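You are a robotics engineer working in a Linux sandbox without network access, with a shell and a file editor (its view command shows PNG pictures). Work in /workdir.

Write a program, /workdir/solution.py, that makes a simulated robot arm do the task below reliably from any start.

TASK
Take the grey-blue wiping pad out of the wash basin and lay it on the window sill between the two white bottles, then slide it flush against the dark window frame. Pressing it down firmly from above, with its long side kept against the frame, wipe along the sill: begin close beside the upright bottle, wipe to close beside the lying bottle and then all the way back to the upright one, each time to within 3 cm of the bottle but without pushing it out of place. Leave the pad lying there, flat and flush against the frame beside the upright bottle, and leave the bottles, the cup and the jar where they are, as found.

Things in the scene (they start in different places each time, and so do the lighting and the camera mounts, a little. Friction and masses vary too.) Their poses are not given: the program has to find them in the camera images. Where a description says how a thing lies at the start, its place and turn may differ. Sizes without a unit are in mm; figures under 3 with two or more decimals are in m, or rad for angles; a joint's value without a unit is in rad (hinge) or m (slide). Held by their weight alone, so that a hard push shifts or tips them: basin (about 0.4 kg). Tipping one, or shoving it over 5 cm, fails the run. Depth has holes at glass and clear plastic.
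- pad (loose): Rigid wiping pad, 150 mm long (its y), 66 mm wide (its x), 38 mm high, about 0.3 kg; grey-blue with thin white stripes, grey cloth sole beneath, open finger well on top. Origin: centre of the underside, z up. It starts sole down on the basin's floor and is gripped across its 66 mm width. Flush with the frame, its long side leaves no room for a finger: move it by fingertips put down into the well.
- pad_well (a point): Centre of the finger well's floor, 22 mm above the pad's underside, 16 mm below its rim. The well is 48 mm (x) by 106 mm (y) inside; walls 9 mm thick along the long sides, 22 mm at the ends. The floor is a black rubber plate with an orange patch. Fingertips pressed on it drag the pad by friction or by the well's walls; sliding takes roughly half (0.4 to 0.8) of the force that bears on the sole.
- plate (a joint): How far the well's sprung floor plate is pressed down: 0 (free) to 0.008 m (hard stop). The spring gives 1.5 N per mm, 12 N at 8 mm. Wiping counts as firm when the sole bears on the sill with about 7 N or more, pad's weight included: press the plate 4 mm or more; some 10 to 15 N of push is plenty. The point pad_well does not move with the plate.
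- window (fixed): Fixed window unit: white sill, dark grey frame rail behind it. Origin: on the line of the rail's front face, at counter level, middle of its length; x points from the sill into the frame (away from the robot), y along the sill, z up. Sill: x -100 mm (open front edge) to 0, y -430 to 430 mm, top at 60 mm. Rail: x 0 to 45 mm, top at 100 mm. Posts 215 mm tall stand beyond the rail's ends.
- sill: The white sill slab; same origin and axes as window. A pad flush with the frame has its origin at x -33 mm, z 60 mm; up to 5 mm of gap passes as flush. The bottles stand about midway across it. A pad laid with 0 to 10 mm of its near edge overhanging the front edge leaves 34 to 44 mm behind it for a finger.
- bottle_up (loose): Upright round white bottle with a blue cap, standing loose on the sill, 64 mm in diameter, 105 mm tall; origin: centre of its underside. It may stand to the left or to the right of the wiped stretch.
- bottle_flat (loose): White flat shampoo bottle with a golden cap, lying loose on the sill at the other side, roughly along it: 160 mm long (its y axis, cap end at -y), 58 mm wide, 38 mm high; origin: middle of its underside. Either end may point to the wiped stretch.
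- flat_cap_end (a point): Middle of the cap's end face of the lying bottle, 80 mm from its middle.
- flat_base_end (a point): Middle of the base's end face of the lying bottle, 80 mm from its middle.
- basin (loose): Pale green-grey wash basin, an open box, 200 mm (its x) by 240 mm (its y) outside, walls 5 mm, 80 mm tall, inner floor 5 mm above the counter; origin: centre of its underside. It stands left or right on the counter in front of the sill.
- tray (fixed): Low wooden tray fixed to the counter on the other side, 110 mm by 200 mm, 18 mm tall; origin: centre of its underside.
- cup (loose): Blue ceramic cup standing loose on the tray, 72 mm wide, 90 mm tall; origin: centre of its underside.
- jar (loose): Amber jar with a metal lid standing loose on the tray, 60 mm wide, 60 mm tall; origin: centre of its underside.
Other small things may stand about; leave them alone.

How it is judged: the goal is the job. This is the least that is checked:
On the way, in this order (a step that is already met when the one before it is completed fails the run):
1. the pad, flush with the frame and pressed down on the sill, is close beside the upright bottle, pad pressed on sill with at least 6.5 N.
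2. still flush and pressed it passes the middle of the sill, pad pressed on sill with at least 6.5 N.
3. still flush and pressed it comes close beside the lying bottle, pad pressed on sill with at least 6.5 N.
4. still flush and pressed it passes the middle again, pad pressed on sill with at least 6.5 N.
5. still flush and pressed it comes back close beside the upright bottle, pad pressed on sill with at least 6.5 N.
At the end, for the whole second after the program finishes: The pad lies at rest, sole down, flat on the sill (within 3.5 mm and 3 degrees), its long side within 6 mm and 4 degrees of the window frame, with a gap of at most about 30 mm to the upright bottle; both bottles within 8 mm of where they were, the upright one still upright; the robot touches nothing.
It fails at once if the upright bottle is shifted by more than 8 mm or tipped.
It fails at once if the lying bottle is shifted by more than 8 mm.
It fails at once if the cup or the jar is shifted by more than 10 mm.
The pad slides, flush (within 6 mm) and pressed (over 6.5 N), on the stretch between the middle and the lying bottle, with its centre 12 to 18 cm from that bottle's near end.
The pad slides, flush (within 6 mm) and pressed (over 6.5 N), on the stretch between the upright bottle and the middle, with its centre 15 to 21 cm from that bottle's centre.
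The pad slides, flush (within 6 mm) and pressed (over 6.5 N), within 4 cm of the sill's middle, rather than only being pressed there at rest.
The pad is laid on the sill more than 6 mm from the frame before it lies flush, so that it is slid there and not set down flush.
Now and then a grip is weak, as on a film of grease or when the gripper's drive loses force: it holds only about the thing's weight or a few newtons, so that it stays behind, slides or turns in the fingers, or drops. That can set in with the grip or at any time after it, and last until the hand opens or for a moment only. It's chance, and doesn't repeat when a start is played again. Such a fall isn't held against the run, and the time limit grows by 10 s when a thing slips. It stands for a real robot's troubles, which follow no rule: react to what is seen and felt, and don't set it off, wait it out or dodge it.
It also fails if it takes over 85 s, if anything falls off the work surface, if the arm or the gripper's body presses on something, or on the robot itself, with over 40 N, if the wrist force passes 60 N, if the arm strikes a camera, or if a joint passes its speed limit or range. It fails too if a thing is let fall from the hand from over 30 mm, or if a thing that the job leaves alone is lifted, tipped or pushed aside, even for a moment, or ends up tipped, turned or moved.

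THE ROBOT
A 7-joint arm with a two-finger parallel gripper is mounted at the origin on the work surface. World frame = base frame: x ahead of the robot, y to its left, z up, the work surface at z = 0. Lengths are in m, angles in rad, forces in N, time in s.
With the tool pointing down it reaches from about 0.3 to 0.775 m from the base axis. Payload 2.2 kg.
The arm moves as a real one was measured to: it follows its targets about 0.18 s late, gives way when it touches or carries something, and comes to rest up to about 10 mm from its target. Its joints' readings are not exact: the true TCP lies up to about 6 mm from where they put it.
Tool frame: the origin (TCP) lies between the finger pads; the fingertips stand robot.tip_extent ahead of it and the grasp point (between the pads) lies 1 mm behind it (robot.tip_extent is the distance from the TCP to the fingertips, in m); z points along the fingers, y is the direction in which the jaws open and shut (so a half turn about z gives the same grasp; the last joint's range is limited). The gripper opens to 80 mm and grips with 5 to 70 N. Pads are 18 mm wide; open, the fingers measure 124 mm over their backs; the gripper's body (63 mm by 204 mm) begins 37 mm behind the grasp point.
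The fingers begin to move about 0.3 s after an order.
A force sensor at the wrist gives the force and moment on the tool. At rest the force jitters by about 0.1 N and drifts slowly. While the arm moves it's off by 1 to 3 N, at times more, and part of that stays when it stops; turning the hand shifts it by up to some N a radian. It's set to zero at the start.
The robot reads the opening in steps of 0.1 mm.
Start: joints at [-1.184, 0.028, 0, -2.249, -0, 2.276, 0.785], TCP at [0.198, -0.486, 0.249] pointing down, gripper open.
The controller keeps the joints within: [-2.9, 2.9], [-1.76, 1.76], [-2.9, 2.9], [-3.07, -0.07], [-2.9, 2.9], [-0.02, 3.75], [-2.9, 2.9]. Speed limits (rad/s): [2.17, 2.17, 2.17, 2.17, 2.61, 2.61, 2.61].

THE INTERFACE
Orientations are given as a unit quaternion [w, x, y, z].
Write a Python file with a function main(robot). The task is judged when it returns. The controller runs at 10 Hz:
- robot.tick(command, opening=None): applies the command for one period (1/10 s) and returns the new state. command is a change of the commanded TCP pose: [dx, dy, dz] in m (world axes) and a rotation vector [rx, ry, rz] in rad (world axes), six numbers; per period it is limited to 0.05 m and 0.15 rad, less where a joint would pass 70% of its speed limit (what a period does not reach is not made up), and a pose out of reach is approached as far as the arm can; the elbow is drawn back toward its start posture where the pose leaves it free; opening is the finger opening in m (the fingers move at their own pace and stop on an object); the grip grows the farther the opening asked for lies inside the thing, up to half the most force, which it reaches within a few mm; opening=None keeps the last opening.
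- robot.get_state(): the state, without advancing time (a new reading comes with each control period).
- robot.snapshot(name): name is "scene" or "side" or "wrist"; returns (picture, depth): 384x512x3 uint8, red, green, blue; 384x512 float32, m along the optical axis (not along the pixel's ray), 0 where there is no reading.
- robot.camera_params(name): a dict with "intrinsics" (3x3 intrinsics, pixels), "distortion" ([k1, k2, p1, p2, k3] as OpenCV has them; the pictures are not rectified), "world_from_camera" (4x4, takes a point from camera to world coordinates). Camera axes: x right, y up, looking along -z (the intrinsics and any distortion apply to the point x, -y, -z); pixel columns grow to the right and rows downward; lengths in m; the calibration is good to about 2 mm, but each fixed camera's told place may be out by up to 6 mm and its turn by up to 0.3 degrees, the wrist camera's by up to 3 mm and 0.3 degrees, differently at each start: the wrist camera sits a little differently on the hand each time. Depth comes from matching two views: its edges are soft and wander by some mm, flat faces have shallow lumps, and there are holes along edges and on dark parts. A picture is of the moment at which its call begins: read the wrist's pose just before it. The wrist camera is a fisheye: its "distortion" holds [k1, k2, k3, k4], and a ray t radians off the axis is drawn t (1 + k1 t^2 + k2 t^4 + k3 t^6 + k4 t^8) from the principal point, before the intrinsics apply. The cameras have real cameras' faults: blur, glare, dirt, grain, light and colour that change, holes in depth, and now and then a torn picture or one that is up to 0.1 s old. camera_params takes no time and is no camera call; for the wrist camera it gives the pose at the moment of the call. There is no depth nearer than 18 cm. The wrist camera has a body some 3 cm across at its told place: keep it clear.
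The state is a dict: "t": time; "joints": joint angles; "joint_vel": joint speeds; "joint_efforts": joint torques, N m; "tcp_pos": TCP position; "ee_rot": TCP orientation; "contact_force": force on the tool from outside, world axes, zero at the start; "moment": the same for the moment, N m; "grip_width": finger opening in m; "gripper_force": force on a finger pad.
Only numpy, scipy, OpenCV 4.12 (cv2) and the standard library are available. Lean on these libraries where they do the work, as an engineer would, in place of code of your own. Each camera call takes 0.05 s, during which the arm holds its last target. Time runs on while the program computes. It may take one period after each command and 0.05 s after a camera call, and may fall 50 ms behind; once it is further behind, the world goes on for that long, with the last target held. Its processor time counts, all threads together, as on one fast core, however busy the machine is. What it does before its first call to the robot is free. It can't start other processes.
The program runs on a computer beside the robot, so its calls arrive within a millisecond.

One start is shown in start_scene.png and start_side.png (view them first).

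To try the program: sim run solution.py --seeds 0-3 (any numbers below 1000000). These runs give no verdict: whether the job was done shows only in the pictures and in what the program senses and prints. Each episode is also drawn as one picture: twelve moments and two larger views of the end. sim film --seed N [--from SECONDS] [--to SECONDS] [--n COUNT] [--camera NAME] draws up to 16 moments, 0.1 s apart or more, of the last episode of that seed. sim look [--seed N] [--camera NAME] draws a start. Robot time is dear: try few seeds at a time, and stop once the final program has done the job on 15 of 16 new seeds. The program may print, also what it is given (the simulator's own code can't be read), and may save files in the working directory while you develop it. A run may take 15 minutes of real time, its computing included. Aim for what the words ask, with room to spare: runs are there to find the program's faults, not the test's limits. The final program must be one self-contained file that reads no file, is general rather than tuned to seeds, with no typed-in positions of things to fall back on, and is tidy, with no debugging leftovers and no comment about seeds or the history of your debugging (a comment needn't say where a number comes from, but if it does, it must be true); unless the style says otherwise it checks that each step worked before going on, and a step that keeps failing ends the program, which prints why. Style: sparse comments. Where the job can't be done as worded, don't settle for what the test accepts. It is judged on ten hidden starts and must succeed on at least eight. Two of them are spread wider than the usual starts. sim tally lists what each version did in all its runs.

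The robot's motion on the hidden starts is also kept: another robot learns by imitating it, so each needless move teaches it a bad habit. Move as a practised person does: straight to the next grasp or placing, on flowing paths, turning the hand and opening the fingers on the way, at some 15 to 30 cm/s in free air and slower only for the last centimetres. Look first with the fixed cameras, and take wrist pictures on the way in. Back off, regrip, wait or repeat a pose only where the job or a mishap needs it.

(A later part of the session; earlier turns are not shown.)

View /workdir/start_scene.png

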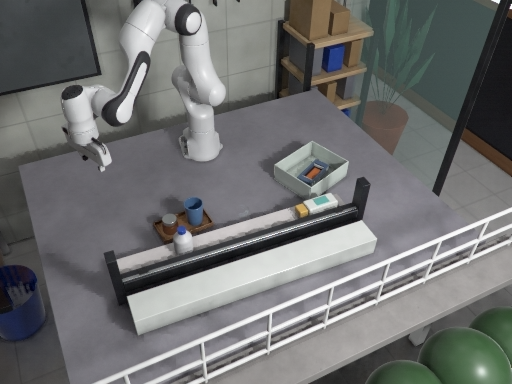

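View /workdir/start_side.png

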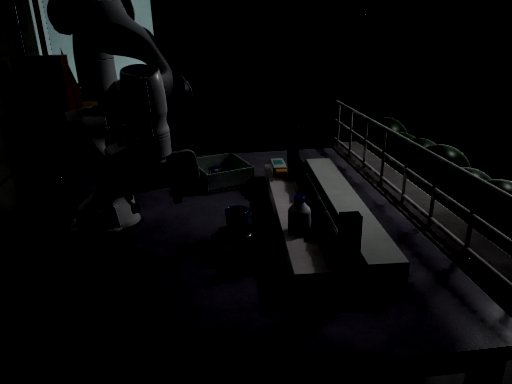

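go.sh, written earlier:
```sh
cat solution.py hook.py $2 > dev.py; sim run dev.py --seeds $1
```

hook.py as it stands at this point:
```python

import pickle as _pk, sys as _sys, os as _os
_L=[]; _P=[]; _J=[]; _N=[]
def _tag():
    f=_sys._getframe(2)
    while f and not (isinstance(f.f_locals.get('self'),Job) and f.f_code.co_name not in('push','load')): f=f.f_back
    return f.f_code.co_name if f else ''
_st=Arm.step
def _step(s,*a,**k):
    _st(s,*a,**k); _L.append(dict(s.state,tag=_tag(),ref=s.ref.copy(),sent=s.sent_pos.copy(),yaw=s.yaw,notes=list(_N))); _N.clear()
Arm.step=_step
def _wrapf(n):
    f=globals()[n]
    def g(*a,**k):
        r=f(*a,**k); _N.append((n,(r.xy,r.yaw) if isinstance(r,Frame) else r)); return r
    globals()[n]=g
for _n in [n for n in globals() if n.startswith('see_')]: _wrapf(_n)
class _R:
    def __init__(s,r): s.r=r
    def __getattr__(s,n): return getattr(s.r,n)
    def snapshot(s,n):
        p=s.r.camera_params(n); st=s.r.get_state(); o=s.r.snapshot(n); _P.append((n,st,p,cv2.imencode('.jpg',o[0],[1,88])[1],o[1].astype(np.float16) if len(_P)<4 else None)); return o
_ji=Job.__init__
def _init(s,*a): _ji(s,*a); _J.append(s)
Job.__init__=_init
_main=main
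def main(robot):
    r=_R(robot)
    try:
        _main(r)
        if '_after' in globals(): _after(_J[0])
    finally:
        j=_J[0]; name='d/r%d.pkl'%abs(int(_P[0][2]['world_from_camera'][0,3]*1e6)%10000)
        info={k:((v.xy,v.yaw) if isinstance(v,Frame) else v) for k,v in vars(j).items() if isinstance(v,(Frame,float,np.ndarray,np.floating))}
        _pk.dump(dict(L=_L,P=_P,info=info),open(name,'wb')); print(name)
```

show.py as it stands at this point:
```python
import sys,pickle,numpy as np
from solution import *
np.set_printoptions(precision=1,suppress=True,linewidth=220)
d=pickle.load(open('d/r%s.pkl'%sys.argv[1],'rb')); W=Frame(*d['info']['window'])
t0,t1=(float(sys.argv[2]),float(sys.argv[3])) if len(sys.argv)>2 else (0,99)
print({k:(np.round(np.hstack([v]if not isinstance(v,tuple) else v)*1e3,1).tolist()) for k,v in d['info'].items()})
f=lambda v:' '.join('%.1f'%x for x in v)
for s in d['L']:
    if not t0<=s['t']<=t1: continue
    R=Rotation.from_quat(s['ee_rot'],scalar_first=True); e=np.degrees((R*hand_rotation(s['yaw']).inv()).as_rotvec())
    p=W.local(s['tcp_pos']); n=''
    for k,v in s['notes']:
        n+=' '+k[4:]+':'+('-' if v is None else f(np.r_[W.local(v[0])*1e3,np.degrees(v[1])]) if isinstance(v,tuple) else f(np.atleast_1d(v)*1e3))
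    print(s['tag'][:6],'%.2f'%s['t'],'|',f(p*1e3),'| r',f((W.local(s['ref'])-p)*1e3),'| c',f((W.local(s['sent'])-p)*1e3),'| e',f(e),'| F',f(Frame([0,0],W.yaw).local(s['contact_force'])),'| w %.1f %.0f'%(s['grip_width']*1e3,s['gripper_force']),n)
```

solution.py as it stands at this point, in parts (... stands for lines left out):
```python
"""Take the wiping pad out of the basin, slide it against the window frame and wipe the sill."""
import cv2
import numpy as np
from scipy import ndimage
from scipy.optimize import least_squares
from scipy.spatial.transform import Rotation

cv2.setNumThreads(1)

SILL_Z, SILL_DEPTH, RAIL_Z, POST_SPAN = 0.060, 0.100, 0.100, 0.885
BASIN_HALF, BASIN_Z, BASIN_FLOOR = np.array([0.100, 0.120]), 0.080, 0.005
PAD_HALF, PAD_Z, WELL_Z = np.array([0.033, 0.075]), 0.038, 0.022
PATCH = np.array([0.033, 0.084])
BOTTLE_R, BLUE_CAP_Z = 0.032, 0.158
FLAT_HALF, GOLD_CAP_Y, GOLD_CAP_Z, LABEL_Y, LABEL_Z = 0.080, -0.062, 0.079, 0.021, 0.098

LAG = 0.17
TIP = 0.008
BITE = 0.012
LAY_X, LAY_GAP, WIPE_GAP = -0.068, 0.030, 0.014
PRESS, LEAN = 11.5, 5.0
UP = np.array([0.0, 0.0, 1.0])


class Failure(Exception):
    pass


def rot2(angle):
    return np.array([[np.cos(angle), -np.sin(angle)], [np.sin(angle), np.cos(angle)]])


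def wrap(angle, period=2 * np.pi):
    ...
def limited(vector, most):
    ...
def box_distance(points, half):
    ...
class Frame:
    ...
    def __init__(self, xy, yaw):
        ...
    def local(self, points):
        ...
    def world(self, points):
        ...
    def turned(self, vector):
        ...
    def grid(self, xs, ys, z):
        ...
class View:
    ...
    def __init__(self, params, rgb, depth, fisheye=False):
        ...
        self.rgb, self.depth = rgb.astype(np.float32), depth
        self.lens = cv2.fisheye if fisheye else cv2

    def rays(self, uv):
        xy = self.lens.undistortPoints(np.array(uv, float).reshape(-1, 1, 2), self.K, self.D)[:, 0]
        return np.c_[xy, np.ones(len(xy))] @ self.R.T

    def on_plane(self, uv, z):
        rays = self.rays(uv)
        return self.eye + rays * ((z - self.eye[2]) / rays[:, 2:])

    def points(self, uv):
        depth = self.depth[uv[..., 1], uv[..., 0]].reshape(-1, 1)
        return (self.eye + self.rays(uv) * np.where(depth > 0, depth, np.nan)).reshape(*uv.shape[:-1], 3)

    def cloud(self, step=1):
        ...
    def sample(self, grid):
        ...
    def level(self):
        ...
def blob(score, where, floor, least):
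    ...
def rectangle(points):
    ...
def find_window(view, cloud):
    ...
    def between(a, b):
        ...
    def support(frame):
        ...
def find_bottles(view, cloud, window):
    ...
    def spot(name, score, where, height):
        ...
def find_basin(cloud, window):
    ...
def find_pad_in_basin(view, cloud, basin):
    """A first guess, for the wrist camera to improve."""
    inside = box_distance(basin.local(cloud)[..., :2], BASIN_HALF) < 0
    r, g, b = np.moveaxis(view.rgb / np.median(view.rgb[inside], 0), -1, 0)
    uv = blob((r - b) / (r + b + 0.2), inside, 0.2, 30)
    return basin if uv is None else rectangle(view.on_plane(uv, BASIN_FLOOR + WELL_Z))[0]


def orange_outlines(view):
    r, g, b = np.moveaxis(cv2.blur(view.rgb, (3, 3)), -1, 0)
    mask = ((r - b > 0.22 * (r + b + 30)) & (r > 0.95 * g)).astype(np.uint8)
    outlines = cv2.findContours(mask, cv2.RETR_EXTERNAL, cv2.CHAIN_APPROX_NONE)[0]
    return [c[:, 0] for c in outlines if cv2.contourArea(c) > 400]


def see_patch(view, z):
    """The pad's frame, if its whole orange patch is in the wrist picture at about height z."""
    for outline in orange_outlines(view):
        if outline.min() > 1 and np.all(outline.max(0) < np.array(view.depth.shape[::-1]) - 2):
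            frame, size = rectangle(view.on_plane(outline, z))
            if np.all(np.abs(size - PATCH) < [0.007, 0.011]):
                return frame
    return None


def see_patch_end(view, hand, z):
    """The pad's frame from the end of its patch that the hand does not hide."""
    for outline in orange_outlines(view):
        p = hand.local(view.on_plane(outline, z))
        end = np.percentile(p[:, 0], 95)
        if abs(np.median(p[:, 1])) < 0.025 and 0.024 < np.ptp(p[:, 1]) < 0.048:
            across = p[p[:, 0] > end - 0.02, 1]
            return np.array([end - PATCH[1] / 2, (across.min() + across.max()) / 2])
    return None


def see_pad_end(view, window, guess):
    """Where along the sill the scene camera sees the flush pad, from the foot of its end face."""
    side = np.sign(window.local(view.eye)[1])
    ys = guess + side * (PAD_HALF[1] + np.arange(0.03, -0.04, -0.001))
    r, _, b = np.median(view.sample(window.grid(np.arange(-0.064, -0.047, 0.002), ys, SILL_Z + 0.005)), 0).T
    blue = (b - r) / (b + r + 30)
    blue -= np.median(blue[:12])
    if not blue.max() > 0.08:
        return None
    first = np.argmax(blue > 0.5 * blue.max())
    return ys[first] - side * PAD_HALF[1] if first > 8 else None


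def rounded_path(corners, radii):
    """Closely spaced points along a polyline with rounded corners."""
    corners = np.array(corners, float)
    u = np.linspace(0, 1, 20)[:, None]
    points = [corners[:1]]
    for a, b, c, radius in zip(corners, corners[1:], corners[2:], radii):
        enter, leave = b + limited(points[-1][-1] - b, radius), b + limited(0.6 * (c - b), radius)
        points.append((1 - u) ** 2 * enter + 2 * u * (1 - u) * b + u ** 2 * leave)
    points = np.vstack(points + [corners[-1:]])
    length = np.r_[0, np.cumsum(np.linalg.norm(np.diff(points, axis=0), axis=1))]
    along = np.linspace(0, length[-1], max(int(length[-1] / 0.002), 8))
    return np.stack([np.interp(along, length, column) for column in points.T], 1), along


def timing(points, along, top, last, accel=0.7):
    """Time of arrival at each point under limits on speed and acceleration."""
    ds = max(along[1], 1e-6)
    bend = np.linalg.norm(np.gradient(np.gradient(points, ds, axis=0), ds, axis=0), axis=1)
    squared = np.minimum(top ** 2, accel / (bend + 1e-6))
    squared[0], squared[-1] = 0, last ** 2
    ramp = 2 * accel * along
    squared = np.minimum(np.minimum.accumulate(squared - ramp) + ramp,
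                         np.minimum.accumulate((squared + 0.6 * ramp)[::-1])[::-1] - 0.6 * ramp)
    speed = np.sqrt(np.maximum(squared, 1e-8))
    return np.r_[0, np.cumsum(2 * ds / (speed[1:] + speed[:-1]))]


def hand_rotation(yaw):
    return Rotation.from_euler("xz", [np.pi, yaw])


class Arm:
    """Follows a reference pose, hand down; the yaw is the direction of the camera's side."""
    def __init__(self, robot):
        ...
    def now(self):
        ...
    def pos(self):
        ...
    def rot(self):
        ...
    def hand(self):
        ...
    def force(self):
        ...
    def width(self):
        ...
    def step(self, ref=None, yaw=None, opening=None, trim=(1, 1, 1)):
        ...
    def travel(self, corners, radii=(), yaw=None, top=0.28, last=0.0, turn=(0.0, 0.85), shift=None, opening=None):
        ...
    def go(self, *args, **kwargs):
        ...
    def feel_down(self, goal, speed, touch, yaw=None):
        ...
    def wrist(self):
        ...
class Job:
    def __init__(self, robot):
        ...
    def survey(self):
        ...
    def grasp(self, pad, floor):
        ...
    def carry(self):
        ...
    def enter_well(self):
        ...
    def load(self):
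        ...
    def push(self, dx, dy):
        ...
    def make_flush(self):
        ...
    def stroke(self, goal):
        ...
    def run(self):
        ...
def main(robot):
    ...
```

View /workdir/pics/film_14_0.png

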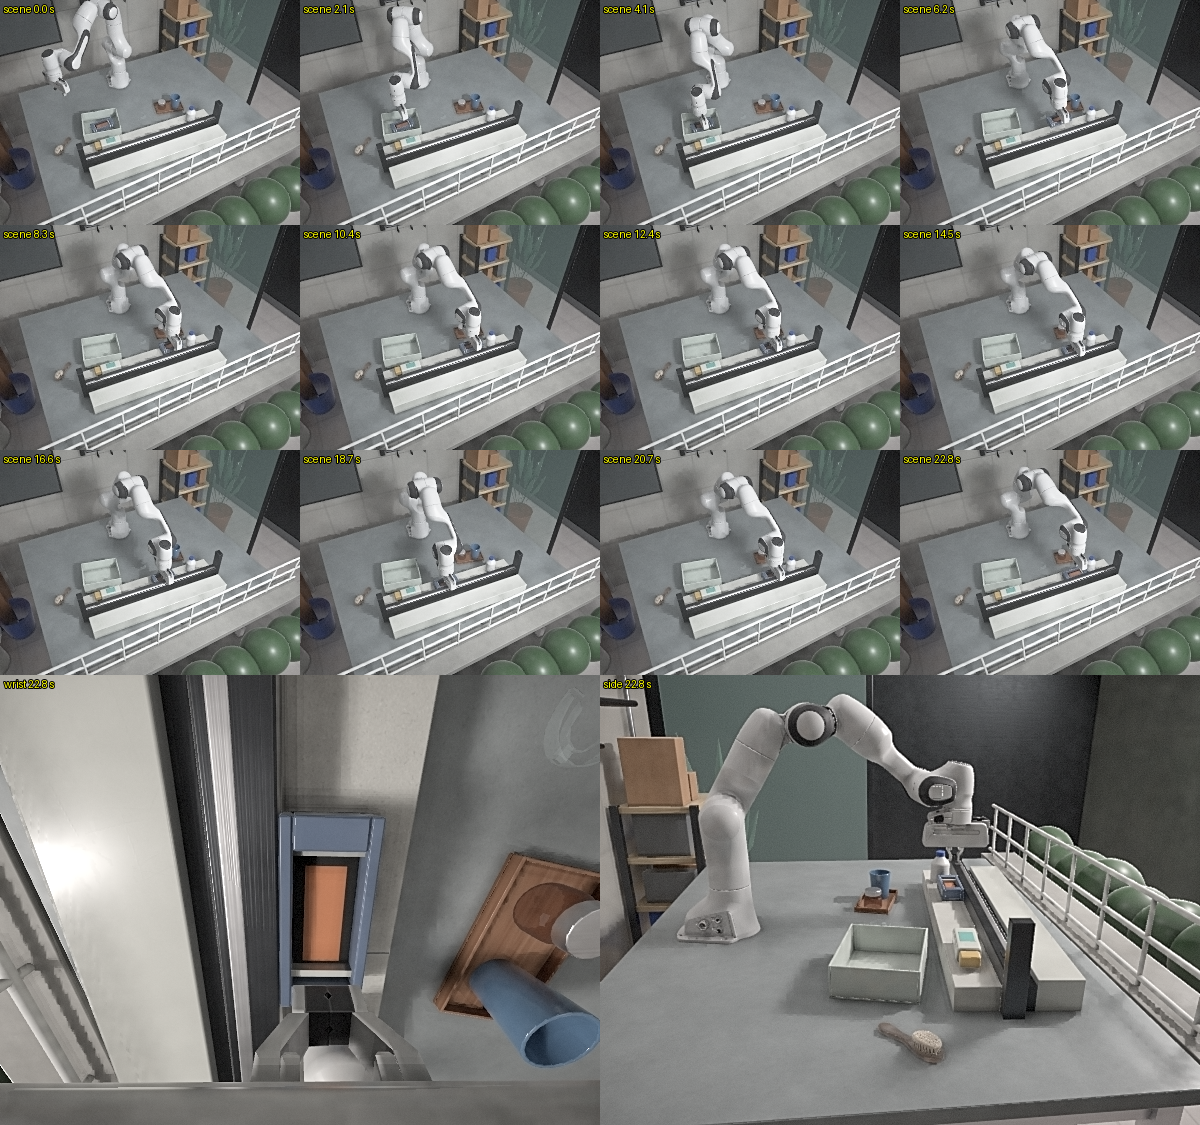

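```bash
cd /workdir; cat > t6.py <<'E'
import sys,pickle
from solution import *
rows=[]
for nm in sys.argv[1:]:
    d=pickle.load(open('d/r%s.pkl'%nm,'rb')); W=Frame(*d['info']['window']); P=d['P']
    V=View(P[0][2],cv2.imdecode(P[0][3],1),np.median([p[4].astype(np.float32) for p in P[:3]],0)); V.level()
    S=[p for p in P[3:] if p[0]=='scene']; ys=[W.local(p[1]['tcp_pos'])[1] for p in S]
    row=[]
    for i in (np.argmin(ys),len(S)*2//3,-1):
        V.rgb=cv2.imdecode(S[i][3],1).astype(np.float32); y=ys[i]
        im=V.sample(W.grid(np.arange(-.13,.02,.0005),y+np.arange(-.16,.14,.0005),.065))
        r,g,b=np.moveaxis(im,-1,0); bl=(b-r)/(b+r+30); prof=np.median(bl[132:166],0)
        im=im[...,::-1].astype(np.uint8).copy(); im[::6,170]=(0,0,255); im[132,::6]=im[166,::6]=(0,255,0)
        cv2.polylines(im,[np.c_[np.arange(600),250-prof*300].astype(np.int32)],False,(0,255,255)); im[250,::4]=255
        row.append(im)
    rows.append(np.hstack(row))
cv2.imwrite('a.png',np.vstack(rows))
E
python3 t6.py 9471
```

View /workdir/a.png

```text
Traceback (most recent call last):
  File "/workdir/t6.py", line 14, in <module>
    cv2.polylines(im,[np.c_[np.arange(600),250-prof*300].astype(np.int32)],False,(0,255,255)); im[250,::4]=255
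                      ~~~~~^^^^^^^^^^^^^^^^^^^^^^^^^^^^^
ValueError: all the input array dimensions except for the concatenation axis must match exactly, but along dimension 0, the array at index 0 has size 600 and the array at index 1 has size 601
```

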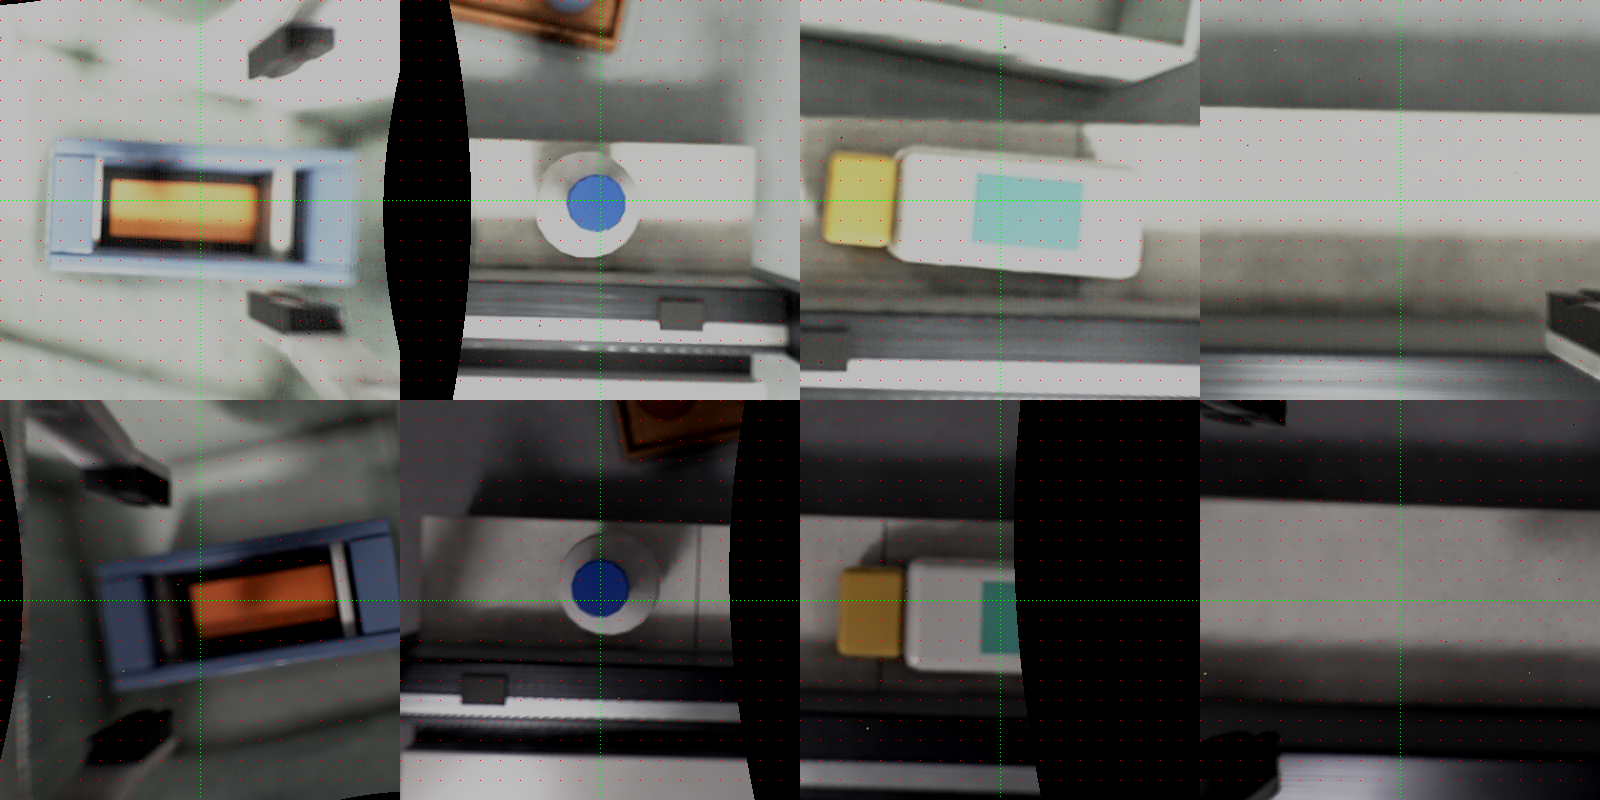

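```bash
cd /workdir; sed -i 's/np.arange(600)/np.arange(len(prof))/' t6.py; python3 t6.py 9471
```

View /workdir/a.png

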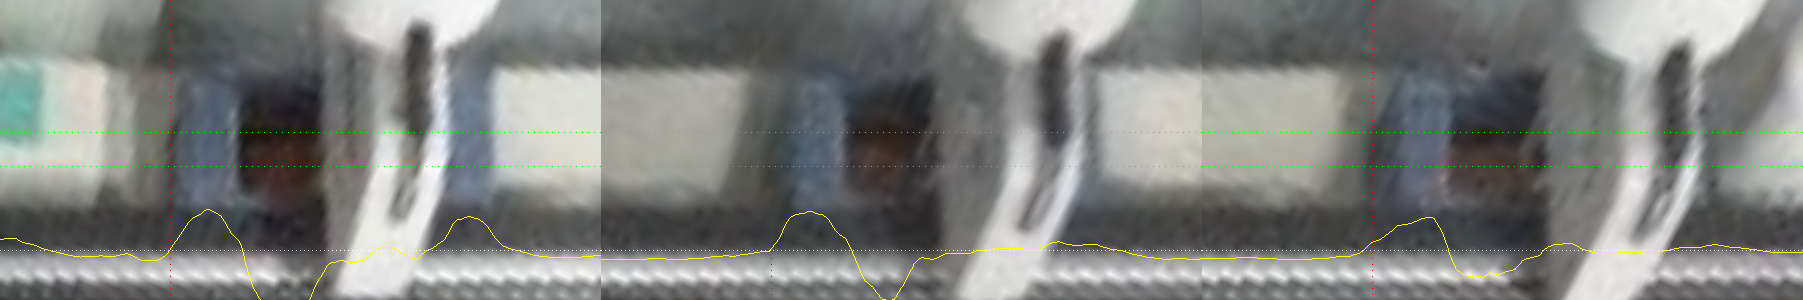

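```bash
cd /workdir; python3 - <<'E'
s=open('solution.py').read()
head=s[:s.index('def orange_outlines')]
mid=s[s.index('def rounded_path'):s.index('def hand_rotation')]
head=head.replace('''LAG = 0.17
TIP = 0.008
BITE = 0.012
LAY_X, LAY_GAP, WIPE_GAP = -0.068, 0.030, 0.014
PRESS, LEAN = 11.5, 5.0
''','''LAG = 0.17
BITE = 0.012  # how far the fingertips reach below the pad's top, unless the basin's rim stops the hand
LAY_X, LAY_GAP, WIPE_GAP = -0.068, 0.028, 0.014
CARRY_Z = 0.115
PRESS, LEAN = 13.0, 5.0  # newtons down on the plate and toward the frame
LAST_JOINT = 2.8
''').replace("PAD_HALF, PAD_Z, WELL_Z = np.array([0.033, 0.075]), 0.038, 0.022","PAD_HALF, PAD_Z = np.array([0.033, 0.075]), 0.038\nWELL_HALF, WELL_Z = 0.053, 0.022")
head=head.replace('''    def on_plane(self, uv, z):
        rays = self.rays(uv)
        return self.eye + rays * ((z - self.eye[2]) / rays[:, 2:])
''','''    def on_plane(self, uv, height, normal=UP):
        rays = self.rays(uv)
        return self.eye + rays * ((height - self.eye @ normal) / (rays @ normal))[:, None]
''').replace('''    return basin if uv is None else rectangle(view.on_plane(uv, BASIN_FLOOR + WELL_Z))[0]''','''    frame = basin if uv is None else rectangle(view.on_plane(uv, BASIN_FLOOR + WELL_Z))[0]
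    return Pad(np.r_[frame.xy, BASIN_FLOOR + WELL_Z], frame.yaw, np.zeros(3))''').replace('import cv2\n','from collections import namedtuple\n\nimport cv2\n',1).replace('''

class Failure''','''
# Centre of the well's floor, yaw, and the rotation vector that tips the pad out of level.
Pad = namedtuple("Pad", "well yaw tilt")


class Failure''')
vis='''def orange_outlines(view):
    r, g, b = np.moveaxis(cv2.blur(view.rgb, (3, 3)), -1, 0)
    mask = ((r - b > 0.22 * (r + b + 30)) & (r > 0.9 * g)).astype(np.uint8)
    outlines = [c[:, 0] for c in cv2.findContours(mask, cv2.RETR_EXTERNAL, cv2.CHAIN_APPROX_NONE)[0]]
    return [c for c in outlines
            if cv2.contourArea(c) > 300 and c.min() > 1 and np.all(c.max(0) < np.array(mask.shape[::-1]) - 2)]


def patch_on_plane(view, outline, point, tilt):
    tip = Rotation.from_rotvec(tilt)
    normal = tip.apply(UP)
    frame, size = rectangle(tip.inv().apply(view.on_plane(outline, point @ normal, normal)))
    if -0.012 < size[0] - PATCH[0] < 0.008 and abs(size[1] - PATCH[1]) < 0.012:
        return Pad(tip.apply(np.r_[frame.xy, point @ normal]), frame.yaw, tilt)
    return None


def see_patch(view, guess):
    """The pad from the orange patch in a wrist picture, taking height and tilt from the guess."""
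    pads = (patch_on_plane(view, outline, guess.well, guess.tilt) for outline in orange_outlines(view))
    return next((pad for pad in pads if pad and np.linalg.norm(pad.well - guess.well) < 0.07), None)


def see_loose_pad(view):
    """The pad from a wrist picture, with height and tilt from depth."""
    for outline in orange_outlines(view):
        mask = cv2.fillPoly(np.zeros(view.depth.shape, np.uint8), [outline], 1)
        uv = np.argwhere((cv2.erode(mask, np.ones((5, 5))) > 0) & (view.depth > 0))[:, ::-1]
        if len(uv) < 100:
            continue
        points = view.points(uv)
        centre = points.mean(0)
        normal = np.linalg.svd(points - centre, full_matrices=False)[2][2]
        axis = np.cross(UP, normal * np.sign(normal[2]))
        sine = np.linalg.norm(axis)
        pad = patch_on_plane(view, outline, centre, axis / sine * np.arcsin(sine) if sine > 0.14 else np.zeros(3))
        if pad:
            return pad
    return None


def see_pad_on_sill(view, window, hand):
    """The pad's place along the sill, from the inner edge of the end wall nearest the scene camera."""
    side = np.sign(window.local(view.eye)[1])
    ys = hand[1] + side * np.arange(0.135, -0.015, -0.001)
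    strip = view.sample(window.grid(hand[0] + np.arange(-0.012, 0.013, 0.003), ys, SILL_Z + PAD_Z))
    sill = view.sample(window.grid([-0.07, -0.06], np.arange(-0.4, 0.4, 0.01), SILL_Z))
    r, g, b = np.moveaxis(strip / np.median(sill, (0, 1)), -1, 0)
    blue = ndimage.gaussian_filter1d(np.median((b - np.maximum(r, g)) / (b + g + 0.2), 0), 1.5)
    peak = np.argmax(blue)
    if not blue[peak] > 0.035:
        return None
    runs, _ = ndimage.label(blue > 0.5 * blue[peak])
    wall = ys[runs == runs[peak]]
    return wall[-1] - side * WELL_HALF if 0.008 < np.ptp(wall) < 0.05 else None


'''
tail='''def hand_rotation(turn):
    """Tipped by turn[:2] from straight down, with the wrist camera's side facing the direction turn[2]."""
    return Rotation.from_rotvec([*turn[:2], 0]) * Rotation.from_euler("xz", [np.pi, turn[2]])


class Arm:
    """Follows a reference pose and trims out the arm's standing error."""

    def __init__(self, robot):
        self.robot, self.state = robot, robot.get_state()
        side = self.rot.apply([1, 0, 0])
        self.ref, self.turn = self.pos, np.array([0, 0, np.arctan2(side[1], side[0])])
        self.sent_pos, self.sent_rot = self.pos, self.rot
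        self.joint_offset = self.state["joints"][6] + self.turn[2] - np.arctan2(self.pos[1], self.pos[0])
        self.trim, self.error = np.zeros(6), np.zeros(6)
        self.velocity, self.history = np.zeros(3), []

    @property
    def now(self):
        return self.robot.get_state()["t"]

    @property
    def pos(self):
        return np.array(self.state["tcp_pos"])

    @property
    def rot(self):
        return Rotation.from_quat(self.state["ee_rot"], scalar_first=True)

    @property
    def force(self):
        return np.array(self.state["contact_force"])

    @property
    def width(self):
        return self.state["grip_width"]

    def reachable_yaw(self, yaw, at):
        middle = self.joint_offset + np.arctan2(at[1], at[0])
        return np.clip(yaw, middle - LAST_JOINT, middle + LAST_JOINT)

    def step(self, ref=None, turn=None, opening=None, free=(1, 1, 1)):
        """One period. No error is trimmed along a world axis that is not `free`."""
        self.history = self.history[-6:] or [np.r_[self.now, self.ref, self.turn]]
        self.ref = self.ref if ref is None else np.array(ref, float)
        self.turn = self.turn if turn is None else np.array(turn, float)
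        move = limited(self.ref + self.trim[:3] - self.sent_pos, 0.049)
        rot = Rotation.from_rotvec(self.trim[3:]) * hand_rotation(self.turn)
        swing = limited((rot * self.sent_rot.inv()).as_rotvec(), 0.149)
        before, then = self.pos, self.state["t"]
        self.state = self.robot.tick(np.r_[move, swing], opening)
        self.sent_pos, self.sent_rot = self.sent_pos + move, Rotation.from_rotvec(swing) * self.sent_rot
        self.velocity = (self.pos - before) / max(self.state["t"] - then, 0.1)
        if np.linalg.norm(self.force) > 42:
            raise Failure("the hand has run into something")

        self.history.append(np.r_[self.state["t"], self.ref, self.turn])
        times, *columns = np.transpose(self.history)
        due = np.array([np.interp(self.state["t"] - LAG, times, column) for column in columns])
        askew = (hand_rotation(due[3:]) * self.rot.inv()).as_rotvec()
        error = np.r_[limited(due[:3] - self.pos, 0.012) * free, limited(askew, 0.03)]
        self.trim += (0.7 * (error - self.error) + 0.35 * error) * np.r_[free, 0.6, 0.6, 0.6]
        self.error = error

    def relax(self):
        """Stop pushing: take the present place as the reference."""
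        self.ref, self.history = self.pos, []

    def travel(self, corners, radii=(), turn=None, last=0.0, span=(0.0, 0.85), shift=None, opening=None):
        """Run along a rounded path, yielding after each period.

        The hand turns over the share `span` of the way. `shift` (x, y, z, yaw) may be changed
        meanwhile; the path is eased over by that much.
        """
        points, along = rounded_path([self.ref, *corners], radii)
        start = self.turn
        swing = np.zeros(3) if turn is None else turn - start
        begin, end = np.array(span) * along[-1]
        top = np.where((along >= begin) & (along <= end), (end - begin) / max(abs(swing[2]), 1e-6), np.inf)
        times = timing(points, along, np.minimum(1.1 * top, 0.28), last)
        eased, t, clock = np.zeros(4), 0.0, self.now - 0.1
        while t < times[-1]:
            t, clock = t + min(self.now - clock, 0.16), self.now
            if shift is not None:
                lack = 0.7 * (shift - eased)
                eased += np.r_[limited(lack[:3], 0.015), np.clip(lack[3], -0.12, 0.12)]
            u = np.clip((np.interp(t, times, along) - begin) / (end - begin), 0, 1)
            ref = np.array([np.interp(t, times, column) for column in points.T])
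            self.step(ref + eased[:3], start + swing * (u + u * u * (3 - 2 * u)) / 2 + eased[3] * UP, opening)
            yield

    def go(self, *args, **kwargs):
        for _ in self.travel(*args, **kwargs):
            pass

    def feel_down(self, goal, touch, turn=None, normal=UP, gate=None):
        """Creep down to `goal`, or until something pushes back with `touch` newtons.

        The hand does not pass the height `gate` above the goal before it is lined up.
        """
        unloaded = []
        for _ in range(40):
            if len(unloaded) < 4:
                unloaded.append(self.force @ normal)
            ahead = self.pos + 0.1 * self.velocity - goal
            aside = np.linalg.norm((ahead - (ahead @ normal) * normal) * [1, 1, 0])
            height, lowest = (self.ref - goal) @ normal, -0.004
            if gate is not None and aside > 0.004 and ahead @ normal > gate - 0.006:
                lowest = min(gate, height)
            self.step(goal + max(height - 0.003, lowest) * normal, turn, free=(1, 1, ahead @ normal > 0.012))
            if self.force @ normal - np.median(unloaded) > touch:
                self.ref = self.ref + 0.002 * normal
                return
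            if (self.pos - goal) @ normal < 0.001:
                return
        raise Failure("the hand does not come down")

    def wrist(self):
        return View(self.robot.camera_params("wrist"), *self.robot.snapshot("wrist"), fisheye=True)


class Job:
    def __init__(self, robot):
        self.robot, self.arm, self.tip = robot, Arm(robot), robot.tip_extent

    def survey(self):
        """Find the window, the bottles and the pad with the scene camera."""
        for _ in range(3):
            shots = [self.robot.snapshot("scene") for _ in range(3)]
            self.scene = View(self.robot.camera_params("scene"), *(np.median(stack, 0) for stack in zip(*shots)))
            self.scene.level()
            cloud = self.scene.cloud()
            try:
                self.window = find_window(self.scene, cloud)
                upright, flat_end = find_bottles(self.scene, cloud, self.window)
                pad = find_pad_in_basin(self.scene, cloud, find_basin(cloud, self.window))
                break
            except Failure as failure:
                reason = failure
        else:
            raise reason
        self.side = np.sign(upright[1] - flat_end[1])
        self.home_y = upright[1] - self.side * (BOTTLE_R + PAD_HALF[1] + WIPE_GAP)
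        self.far_y = flat_end[1] + self.side * (PAD_HALF[1] + WIPE_GAP)
        # On the sill the wrist camera must face away from the upright bottle, or it could strike the cap.
        self.sill_yaw = self.window.yaw - self.side * np.pi / 2
        return pad

    def grasp(self, pad):
        arm, normal = self.arm, Rotation.from_rotvec(pad.tilt).apply(UP)
        yaw = min((pad.yaw + (k + 0.5) * np.pi for k in range(-2, 2)),
                  key=lambda a: abs(a - arm.turn[2]) + 1.5 * abs(a - self.sill_yaw)
                  + 100 * abs(a - arm.reachable_yaw(a, pad.well)))
        turn = np.r_[pad.tilt[:2], yaw]
        goal = pad.well + (PAD_Z - WELL_Z - BITE + self.tip) * normal
        over = goal + (min(arm.ref[2], 0.22) - goal[2]) / normal[2] * normal
        corners, radii = [over, goal + 0.026 * normal], [0.11]
        middle = (arm.ref + over) / 2
        if np.linalg.norm(over - arm.ref) > 0.4 and np.hypot(*middle[:2]) < 0.36:
            corners.insert(0, np.r_[middle[:2] * 0.38 / np.hypot(*middle[:2]), middle[2]])
            radii.insert(0, 0.3)
        span = (0, np.clip(1 - 0.1 / (np.linalg.norm(over - arm.ref) + over[2] - goal[2]), 0.5, 0.9))

        shift, seen = np.zeros(4), []

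        def look():
            found = see_patch(arm.wrist(), pad)
            if found:
                seen.append([*(found.well - pad.well), wrap(found.yaw - pad.yaw, np.pi)])
                shift[:] = np.median(seen[-3:], 0)

        for _ in arm.travel(corners, radii, turn, last=0.04, span=span, shift=shift, opening=0.08):
            if np.linalg.norm(np.cross(arm.pos - goal, normal)) < 0.08 and abs(arm.turn[2] - yaw - shift[3]) < 0.15:
                look()
        if not seen:
            return False
        arm.feel_down(goal + shift[:3], 3.0, turn + shift[3] * UP, normal, gate=BITE + 0.004)
        self.hang = (arm.pos - pad.well) @ normal + WELL_Z
        for _ in range(10):
            arm.step(opening=0.05, free=(0, 0, 0))
            if arm.state["gripper_force"] > 15:
                break
        return self.holding()

    def holding(self):
        return abs(self.arm.width - 2 * PAD_HALF[0]) < 0.006

    def carry(self):
        """Lay the held pad on the sill, clear of the frame; False if it is lost on the way."""
        arm, window = self.arm, self.window
        arm.relax()
        start, height = window.local(arm.pos), CARRY_Z + self.hang
        y = self.home_y - self.side * (LAY_GAP - WIPE_GAP)
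        goal = window.world([LAY_X, y, SILL_Z + self.hang])
        # Keep clear of the upright bottle, and of the cup and jar in front of the sill.
        via = [start[0], y] if self.side * (start[1] - y) > -0.05 else [LAY_X, (start[1] + 2 * y) / 3]
        corners = [np.r_[arm.pos[:2], height], window.world([*via, height]), np.r_[goal[:2], height], goal + 0.012 * UP]
        length = np.linalg.norm(np.diff([arm.pos, *corners], axis=0), axis=1).sum()
        span = ((height - start[2] - 0.03) / length, 1 - 0.03 / length)
        turn = arm.reachable_yaw(self.sill_yaw, goal) * UP
        for _ in arm.travel(corners, [0.04, 0.08, 0.035], turn, last=0.03, span=span):
            if not self.holding():
                return False
        arm.feel_down(goal - 0.012 * UP, 4.0)
        return True

    def release(self):
        """Let go and rise until the fingers can close above the pad; the pad as then seen, or None."""
        arm = self.arm
        guess = Pad(np.r_[arm.pos[:2], SILL_Z + WELL_Z], arm.turn[2] + np.pi / 2, np.zeros(3))
        for _ in range(8):
            arm.step(opening=0.078, free=(0, 0, 0))
            if arm.width > 2 * PAD_HALF[0] + 0.003:
                break
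        arm.relax()
        arm.go([arm.pos + (BITE + 0.010) * UP])
        for _ in range(4):
            arm.step()
            pad = see_patch(arm.wrist(), guess)
            if pad:
                return pad
        return None

    def search(self):
        """Open the hand and look for the pad from above."""
        arm = self.arm
        spot = arm.pos - 0.25 * arm.velocity
        arm.step(opening=0.08)
        arm.relax()
        for offset in ([0, 0, 0.2], [-0.08, 0, 0.3], [0, 0.12, 0.3], [0, -0.12, 0.3]):
            goal = self.window.turned(offset) + spot * [1, 1, 0]
            corners = [np.r_[arm.ref[:2], max(arm.ref[2], 0.18)], goal]
            arm.go(corners, [0.04], turn=arm.turn * UP)
            for _ in range(4):
                arm.step()
                pad = see_loose_pad(arm.wrist()) if np.linalg.norm(arm.velocity) < 0.05 else None
                if pad:
                    if np.linalg.norm(pad.tilt) > 0.75:
                        raise Failure("the pad has come to rest too steeply to be gripped")
                    return pad
        raise Failure("the pad is not seen lying sole down")

    def lies_ready(self, pad):
        x, y, z = self.window.local(pad.well)
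        return (not pad.tilt.any() and abs(z - SILL_Z - WELL_Z) < 0.012 and -0.092 < x < -0.03
                and abs(wrap(pad.yaw - self.window.yaw, np.pi)) < 0.3
                and self.side * (y - self.home_y) < WIPE_GAP and self.side * (y - self.far_y) > -WIPE_GAP)

    def fetch(self, pad):
        for _ in range(4):
            laid = self.release() if self.grasp(pad) and self.carry() else None
            pad = laid if laid and self.lies_ready(laid) else self.search()
            if self.lies_ready(pad):
                return pad
            print("The pad is not on the sill; gripping it again.")
        raise Failure("the pad could not be brought to the sill")

    def enter_well(self, pad):
        """Close the fingers, put them down into the well and press."""
        arm = self.arm
        yaw = self.sill_yaw + wrap(pad.yaw - self.window.yaw, np.pi)
        turn = arm.reachable_yaw(yaw, pad.well) * UP
        above = np.r_[pad.well[:2], min(arm.ref[2], SILL_Z + PAD_Z + self.tip + 0.014)]
        if np.linalg.norm(above - arm.ref) > 0.02:
            arm.go([np.r_[above[:2], arm.ref[2]], above], [0.03], turn, span=(0, 0.5), opening=0.0)
        self.offsets, forces = [], []
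        for _ in range(12):
            arm.step(above, turn, opening=0.0)
            forces.append(arm.force)
            self.watch_pad()
            if arm.width < 0.035:
                break
        if not self.offsets:
            raise Failure("the scene camera does not see the pad on the sill")
        self.unloaded = np.median(forces[-3:], 0)
        arm.go([np.r_[above[:2], SILL_Z + WELL_Z + self.tip]], last=0.06)
        for _ in range(25):
            self.push()
            if self.load[2] > PRESS - 3.5:
                break
        if self.load[2] < PRESS - 3.5 or arm.pos[2] - self.tip > SILL_Z + WELL_Z + 0.006:
            raise Failure("the fingertips did not come down on the well's floor")

    @property
    def load(self):
        """The hand's push toward the frame, along the sill and downward."""
        return Frame([0, 0], self.window.yaw).local(self.arm.force - self.unloaded) * [-1, -1, 1]

    @property
    def hand(self):
        return self.window.local(self.arm.pos)

    @property
    def pad_y(self):
        return self.hand[1] + np.median(self.offsets[-3:])

    def watch_pad(self):
        """Note how far the pad is from the hand, since the fingertips may slide in the well."""
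        self.scene.rgb = self.robot.snapshot("scene")[0].astype(np.float32)
        y = see_pad_on_sill(self.scene, self.window, self.hand)
        if y is not None:
            self.offsets.append(y - self.hand[1])
        return y is not None

    def push(self, dx=0.0, dy=0.0):
        arm = self.arm
        dz = np.clip(0.0005 * (self.load[2] - PRESS), -0.005, 0.002)
        turn = np.r_[0, 0, arm.reachable_yaw(arm.turn[2] + np.clip(self.sill_yaw - arm.turn[2], -0.04, 0.04), arm.ref)]
        arm.step(arm.ref + self.window.turned([dx, dy, dz]), turn, free=(0, 0, 0))

    def make_flush(self):
        """Slide the pad until the frame stops it, closing in on the upright bottle on the way."""
        arm, drag, stalled = self.arm, [], 0
        aim = self.hand[1] + np.clip(self.home_y - self.pad_y, -0.03, 0.03)
        for _ in range(45):
            lack = aim - self.window.local(arm.ref)[1]
            self.push(0.005 if stalled == 0 else 0.003, np.clip(lack, -0.003, 0.003))
            speed = arm.velocity @ self.window.turned([1, 0, 0])
            if speed > 0.02:
                drag.append(self.load[0])
            blocked = speed < 0.01 and self.load[0] > (min(np.median(drag) + 3, 18) if drag else 18)
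            stalled = stalled + 1 if blocked else 0
            if stalled == 2:
                if abs(self.hand[0] + PAD_HALF[0]) > 0.025:
                    raise Failure("the pad is stopped, but not by the frame")
                return
        raise Failure("the pad does not reach the frame")

    def stroke(self, goal):
        """Wipe along the frame until the pad's centre is at `goal`."""
        arm, along = self.arm, self.window.turned([0, 1, 0])
        way, speed, unseen = np.sign(goal - self.pad_y), 0.0, 0
        arm.ref = arm.ref + along * (along @ (arm.pos - arm.ref))
        for _ in range(80):
            rest = way * (goal - self.pad_y - 0.2 * arm.velocity @ along)
            if rest < 0.003 and way * (goal - self.pad_y) < 0.006 and self.load[2] > 6:
                return
            speed = min(speed + 0.06, 0.15, 0.02 + 2.3 * rest) if rest > 0.003 else 0.0
            self.push(np.clip(0.0005 * (LEAN - self.load[0]), -0.004, 0.003), way * speed * 0.15)
            unseen = 0 if self.watch_pad() else unseen + 1
            if unseen > 12:
                raise Failure("the scene camera has lost sight of the pad")
            if abs(self.load[1]) > 28:
                raise Failure("the pad is stuck")
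        raise Failure("the pad does not reach the end of the stroke")

    def leave(self):
        self.arm.relax()
        self.arm.go([self.arm.pos + 0.08 * UP])

    def run(self):
        self.enter_well(self.fetch(self.survey()))
        self.make_flush()
        if abs(self.home_y - self.pad_y) > 0.006:
            self.stroke(self.home_y)
        self.stroke(self.far_y)
        self.stroke(self.home_y)
        self.leave()


def main(robot):
    try:
        Job(robot).run()
    except Failure as failure:
        print("Stopped:", failure)
'''
open('solution.py','w').write(head+vis+mid+tail)
h=open('hook.py').read().replace("yaw=s.yaw","turn=s.turn.copy()").replace("(r.xy,r.yaw) if isinstance(r,Frame) else r","tuple(r) if isinstance(r,Pad) else r").replace("('push','load')","('push','load','watch_pad')")
h=h.replace("_N.append((n,","(_L[-1]['notes'] if _L else _N).append((n,")
open('hook.py','w').write(h)
h=open('show.py').read().replace("s['yaw']","s['turn']").replace("np.degrees(v[1])","np.degrees(v[1]),np.degrees(v[2][:2])").replace("'| e',f(e)","'| e',f(e),'%.0f %.2f'%(np.degrees(s['turn'][2]),s['joints'][6])")
open('show.py','w').write(h)
E
cat > after.py <<'E'

def _after(j):
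    a=j.arm; W=j.window; done=a.now
    a.go([np.r_[a.ref[:2],.27],W.world([-.05,j.home_y+j.side*.075,.27])],[.03])
    for _ in range(5): a.step()
    V=a.wrist(); p=see_patch(V,Pad(W.world([-.033,j.home_y,.082]),0,np.zeros(3)))
    r,g,b=np.moveaxis(V.rgb,-1,0); Q=W.local(V.cloud())
    uv=blob((b-np.maximum(r,g))/(b+g+30),ndimage.binary_fill_holes(ndimage.binary_dilation((Q[...,2]>.15)&(abs(Q[...,0]+.05)<.04)&(abs(Q[...,1]-j.home_y-j.side*.121)<.04),iterations=2)),.08,50)
    c=W.local(V.on_plane(uv,.165).mean(0)); pl=W.local(p.well)
    g=np.nanmean(V.sample(W.grid(np.arange(-.125,-.075,.0005),pl[1]+np.arange(-.06,.06,.002),.06)),(1,2)); edge=-.125+.0005*np.argmax(ndimage.gaussian_filter1d(g,2,order=1))
    print('CHECK t=%.1f gap %.1f  to frame %.1f  yaw %.1f  cap-scene dy %.1f edge dx %.1f'%(done,(abs(c[1]-pl[1])-.107)*1e3,(edge+.1-pl[0]-.033)*1e3,np.degrees(wrap(p.yaw-W.yaw,np.pi)),(c[1]-j.home_y-j.side*.121)*1e3,(edge+.1)*1e3))
E
bash go.sh 1-3,5 after.py
```

```text
seed 1: stopped at 26.41 s: the program stopped with an error, or used up its computing time (26.41 s, 0.16 s of it while the program computed)
  peaks (forces smoothed over 0.04 s; joint_speed as a share of its limit): {'wrist_N': 8.68, 'joint_speed': 0.51}
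  printed:
    Traceback (most recent call last):
      File "/workdir/dev.py", line 700, in main
        if '_after' in globals(): _after(_J[0])
                                  ~~~~~~^^^^^^^
      File "/workdir/dev.py", line 713, in _after
        c=W.local(V.on_plane(uv,.165).mean(0)); pl=W.local(p.well)
                                                           ^^^^^^
    AttributeError: 'NoneType' object has no attribute 'well'
    The pad is not on the sill; gripping it again.
    Stopped: the pad is not seen lying sole down
    d/r2265.pkl
seed 2: ran (21.51 s, 0.16 s of it while the program computed)
  peaks (forces smoothed over 0.04 s; joint_speed as a share of its limit): {'wrist_N': 24.12, 'joint_speed': 0.36}
  printed:
    CHECK t=18.4 gap 6.4  to frame 0.8  yaw -1.7  cap-scene dy 2.2 edge dx 0.0
    d/r8780.pkl
seed 3: ran (22.76 s, 0.16 s of it while the program computed)
  peaks (forces smoothed over 0.04 s; joint_speed as a share of its limit): {'wrist_N': 24.71, 'joint_speed': 0.47}
  printed:
    CHECK t=19.5 gap 7.0  to frame 0.2  yaw -1.9  cap-scene dy -5.8 edge dx 9.0
    d/r8003.pkl
seed 5: ran (23.47 s, 0.17 s of it while the program computed)
  peaks (forces smoothed over 0.04 s; joint_speed as a share of its limit): {'wrist_N': 25.1, 'joint_speed': 0.35}
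  printed:
    CHECK t=20.2 gap 2.0  to frame 0.9  yaw -1.9  cap-scene dy 4.3 edge dx 3.0
    d/r5803.pkl
seed 1 drawn, picture: /workdir/pics/film_19_1.png
seed 2 drawn, picture: /workdir/pics/film_19_2.png
seed 3 drawn, picture: /workdir/pics/film_19_3.png
seed 5 drawn, picture: /workdir/pics/film_19_5.png
4 run
```

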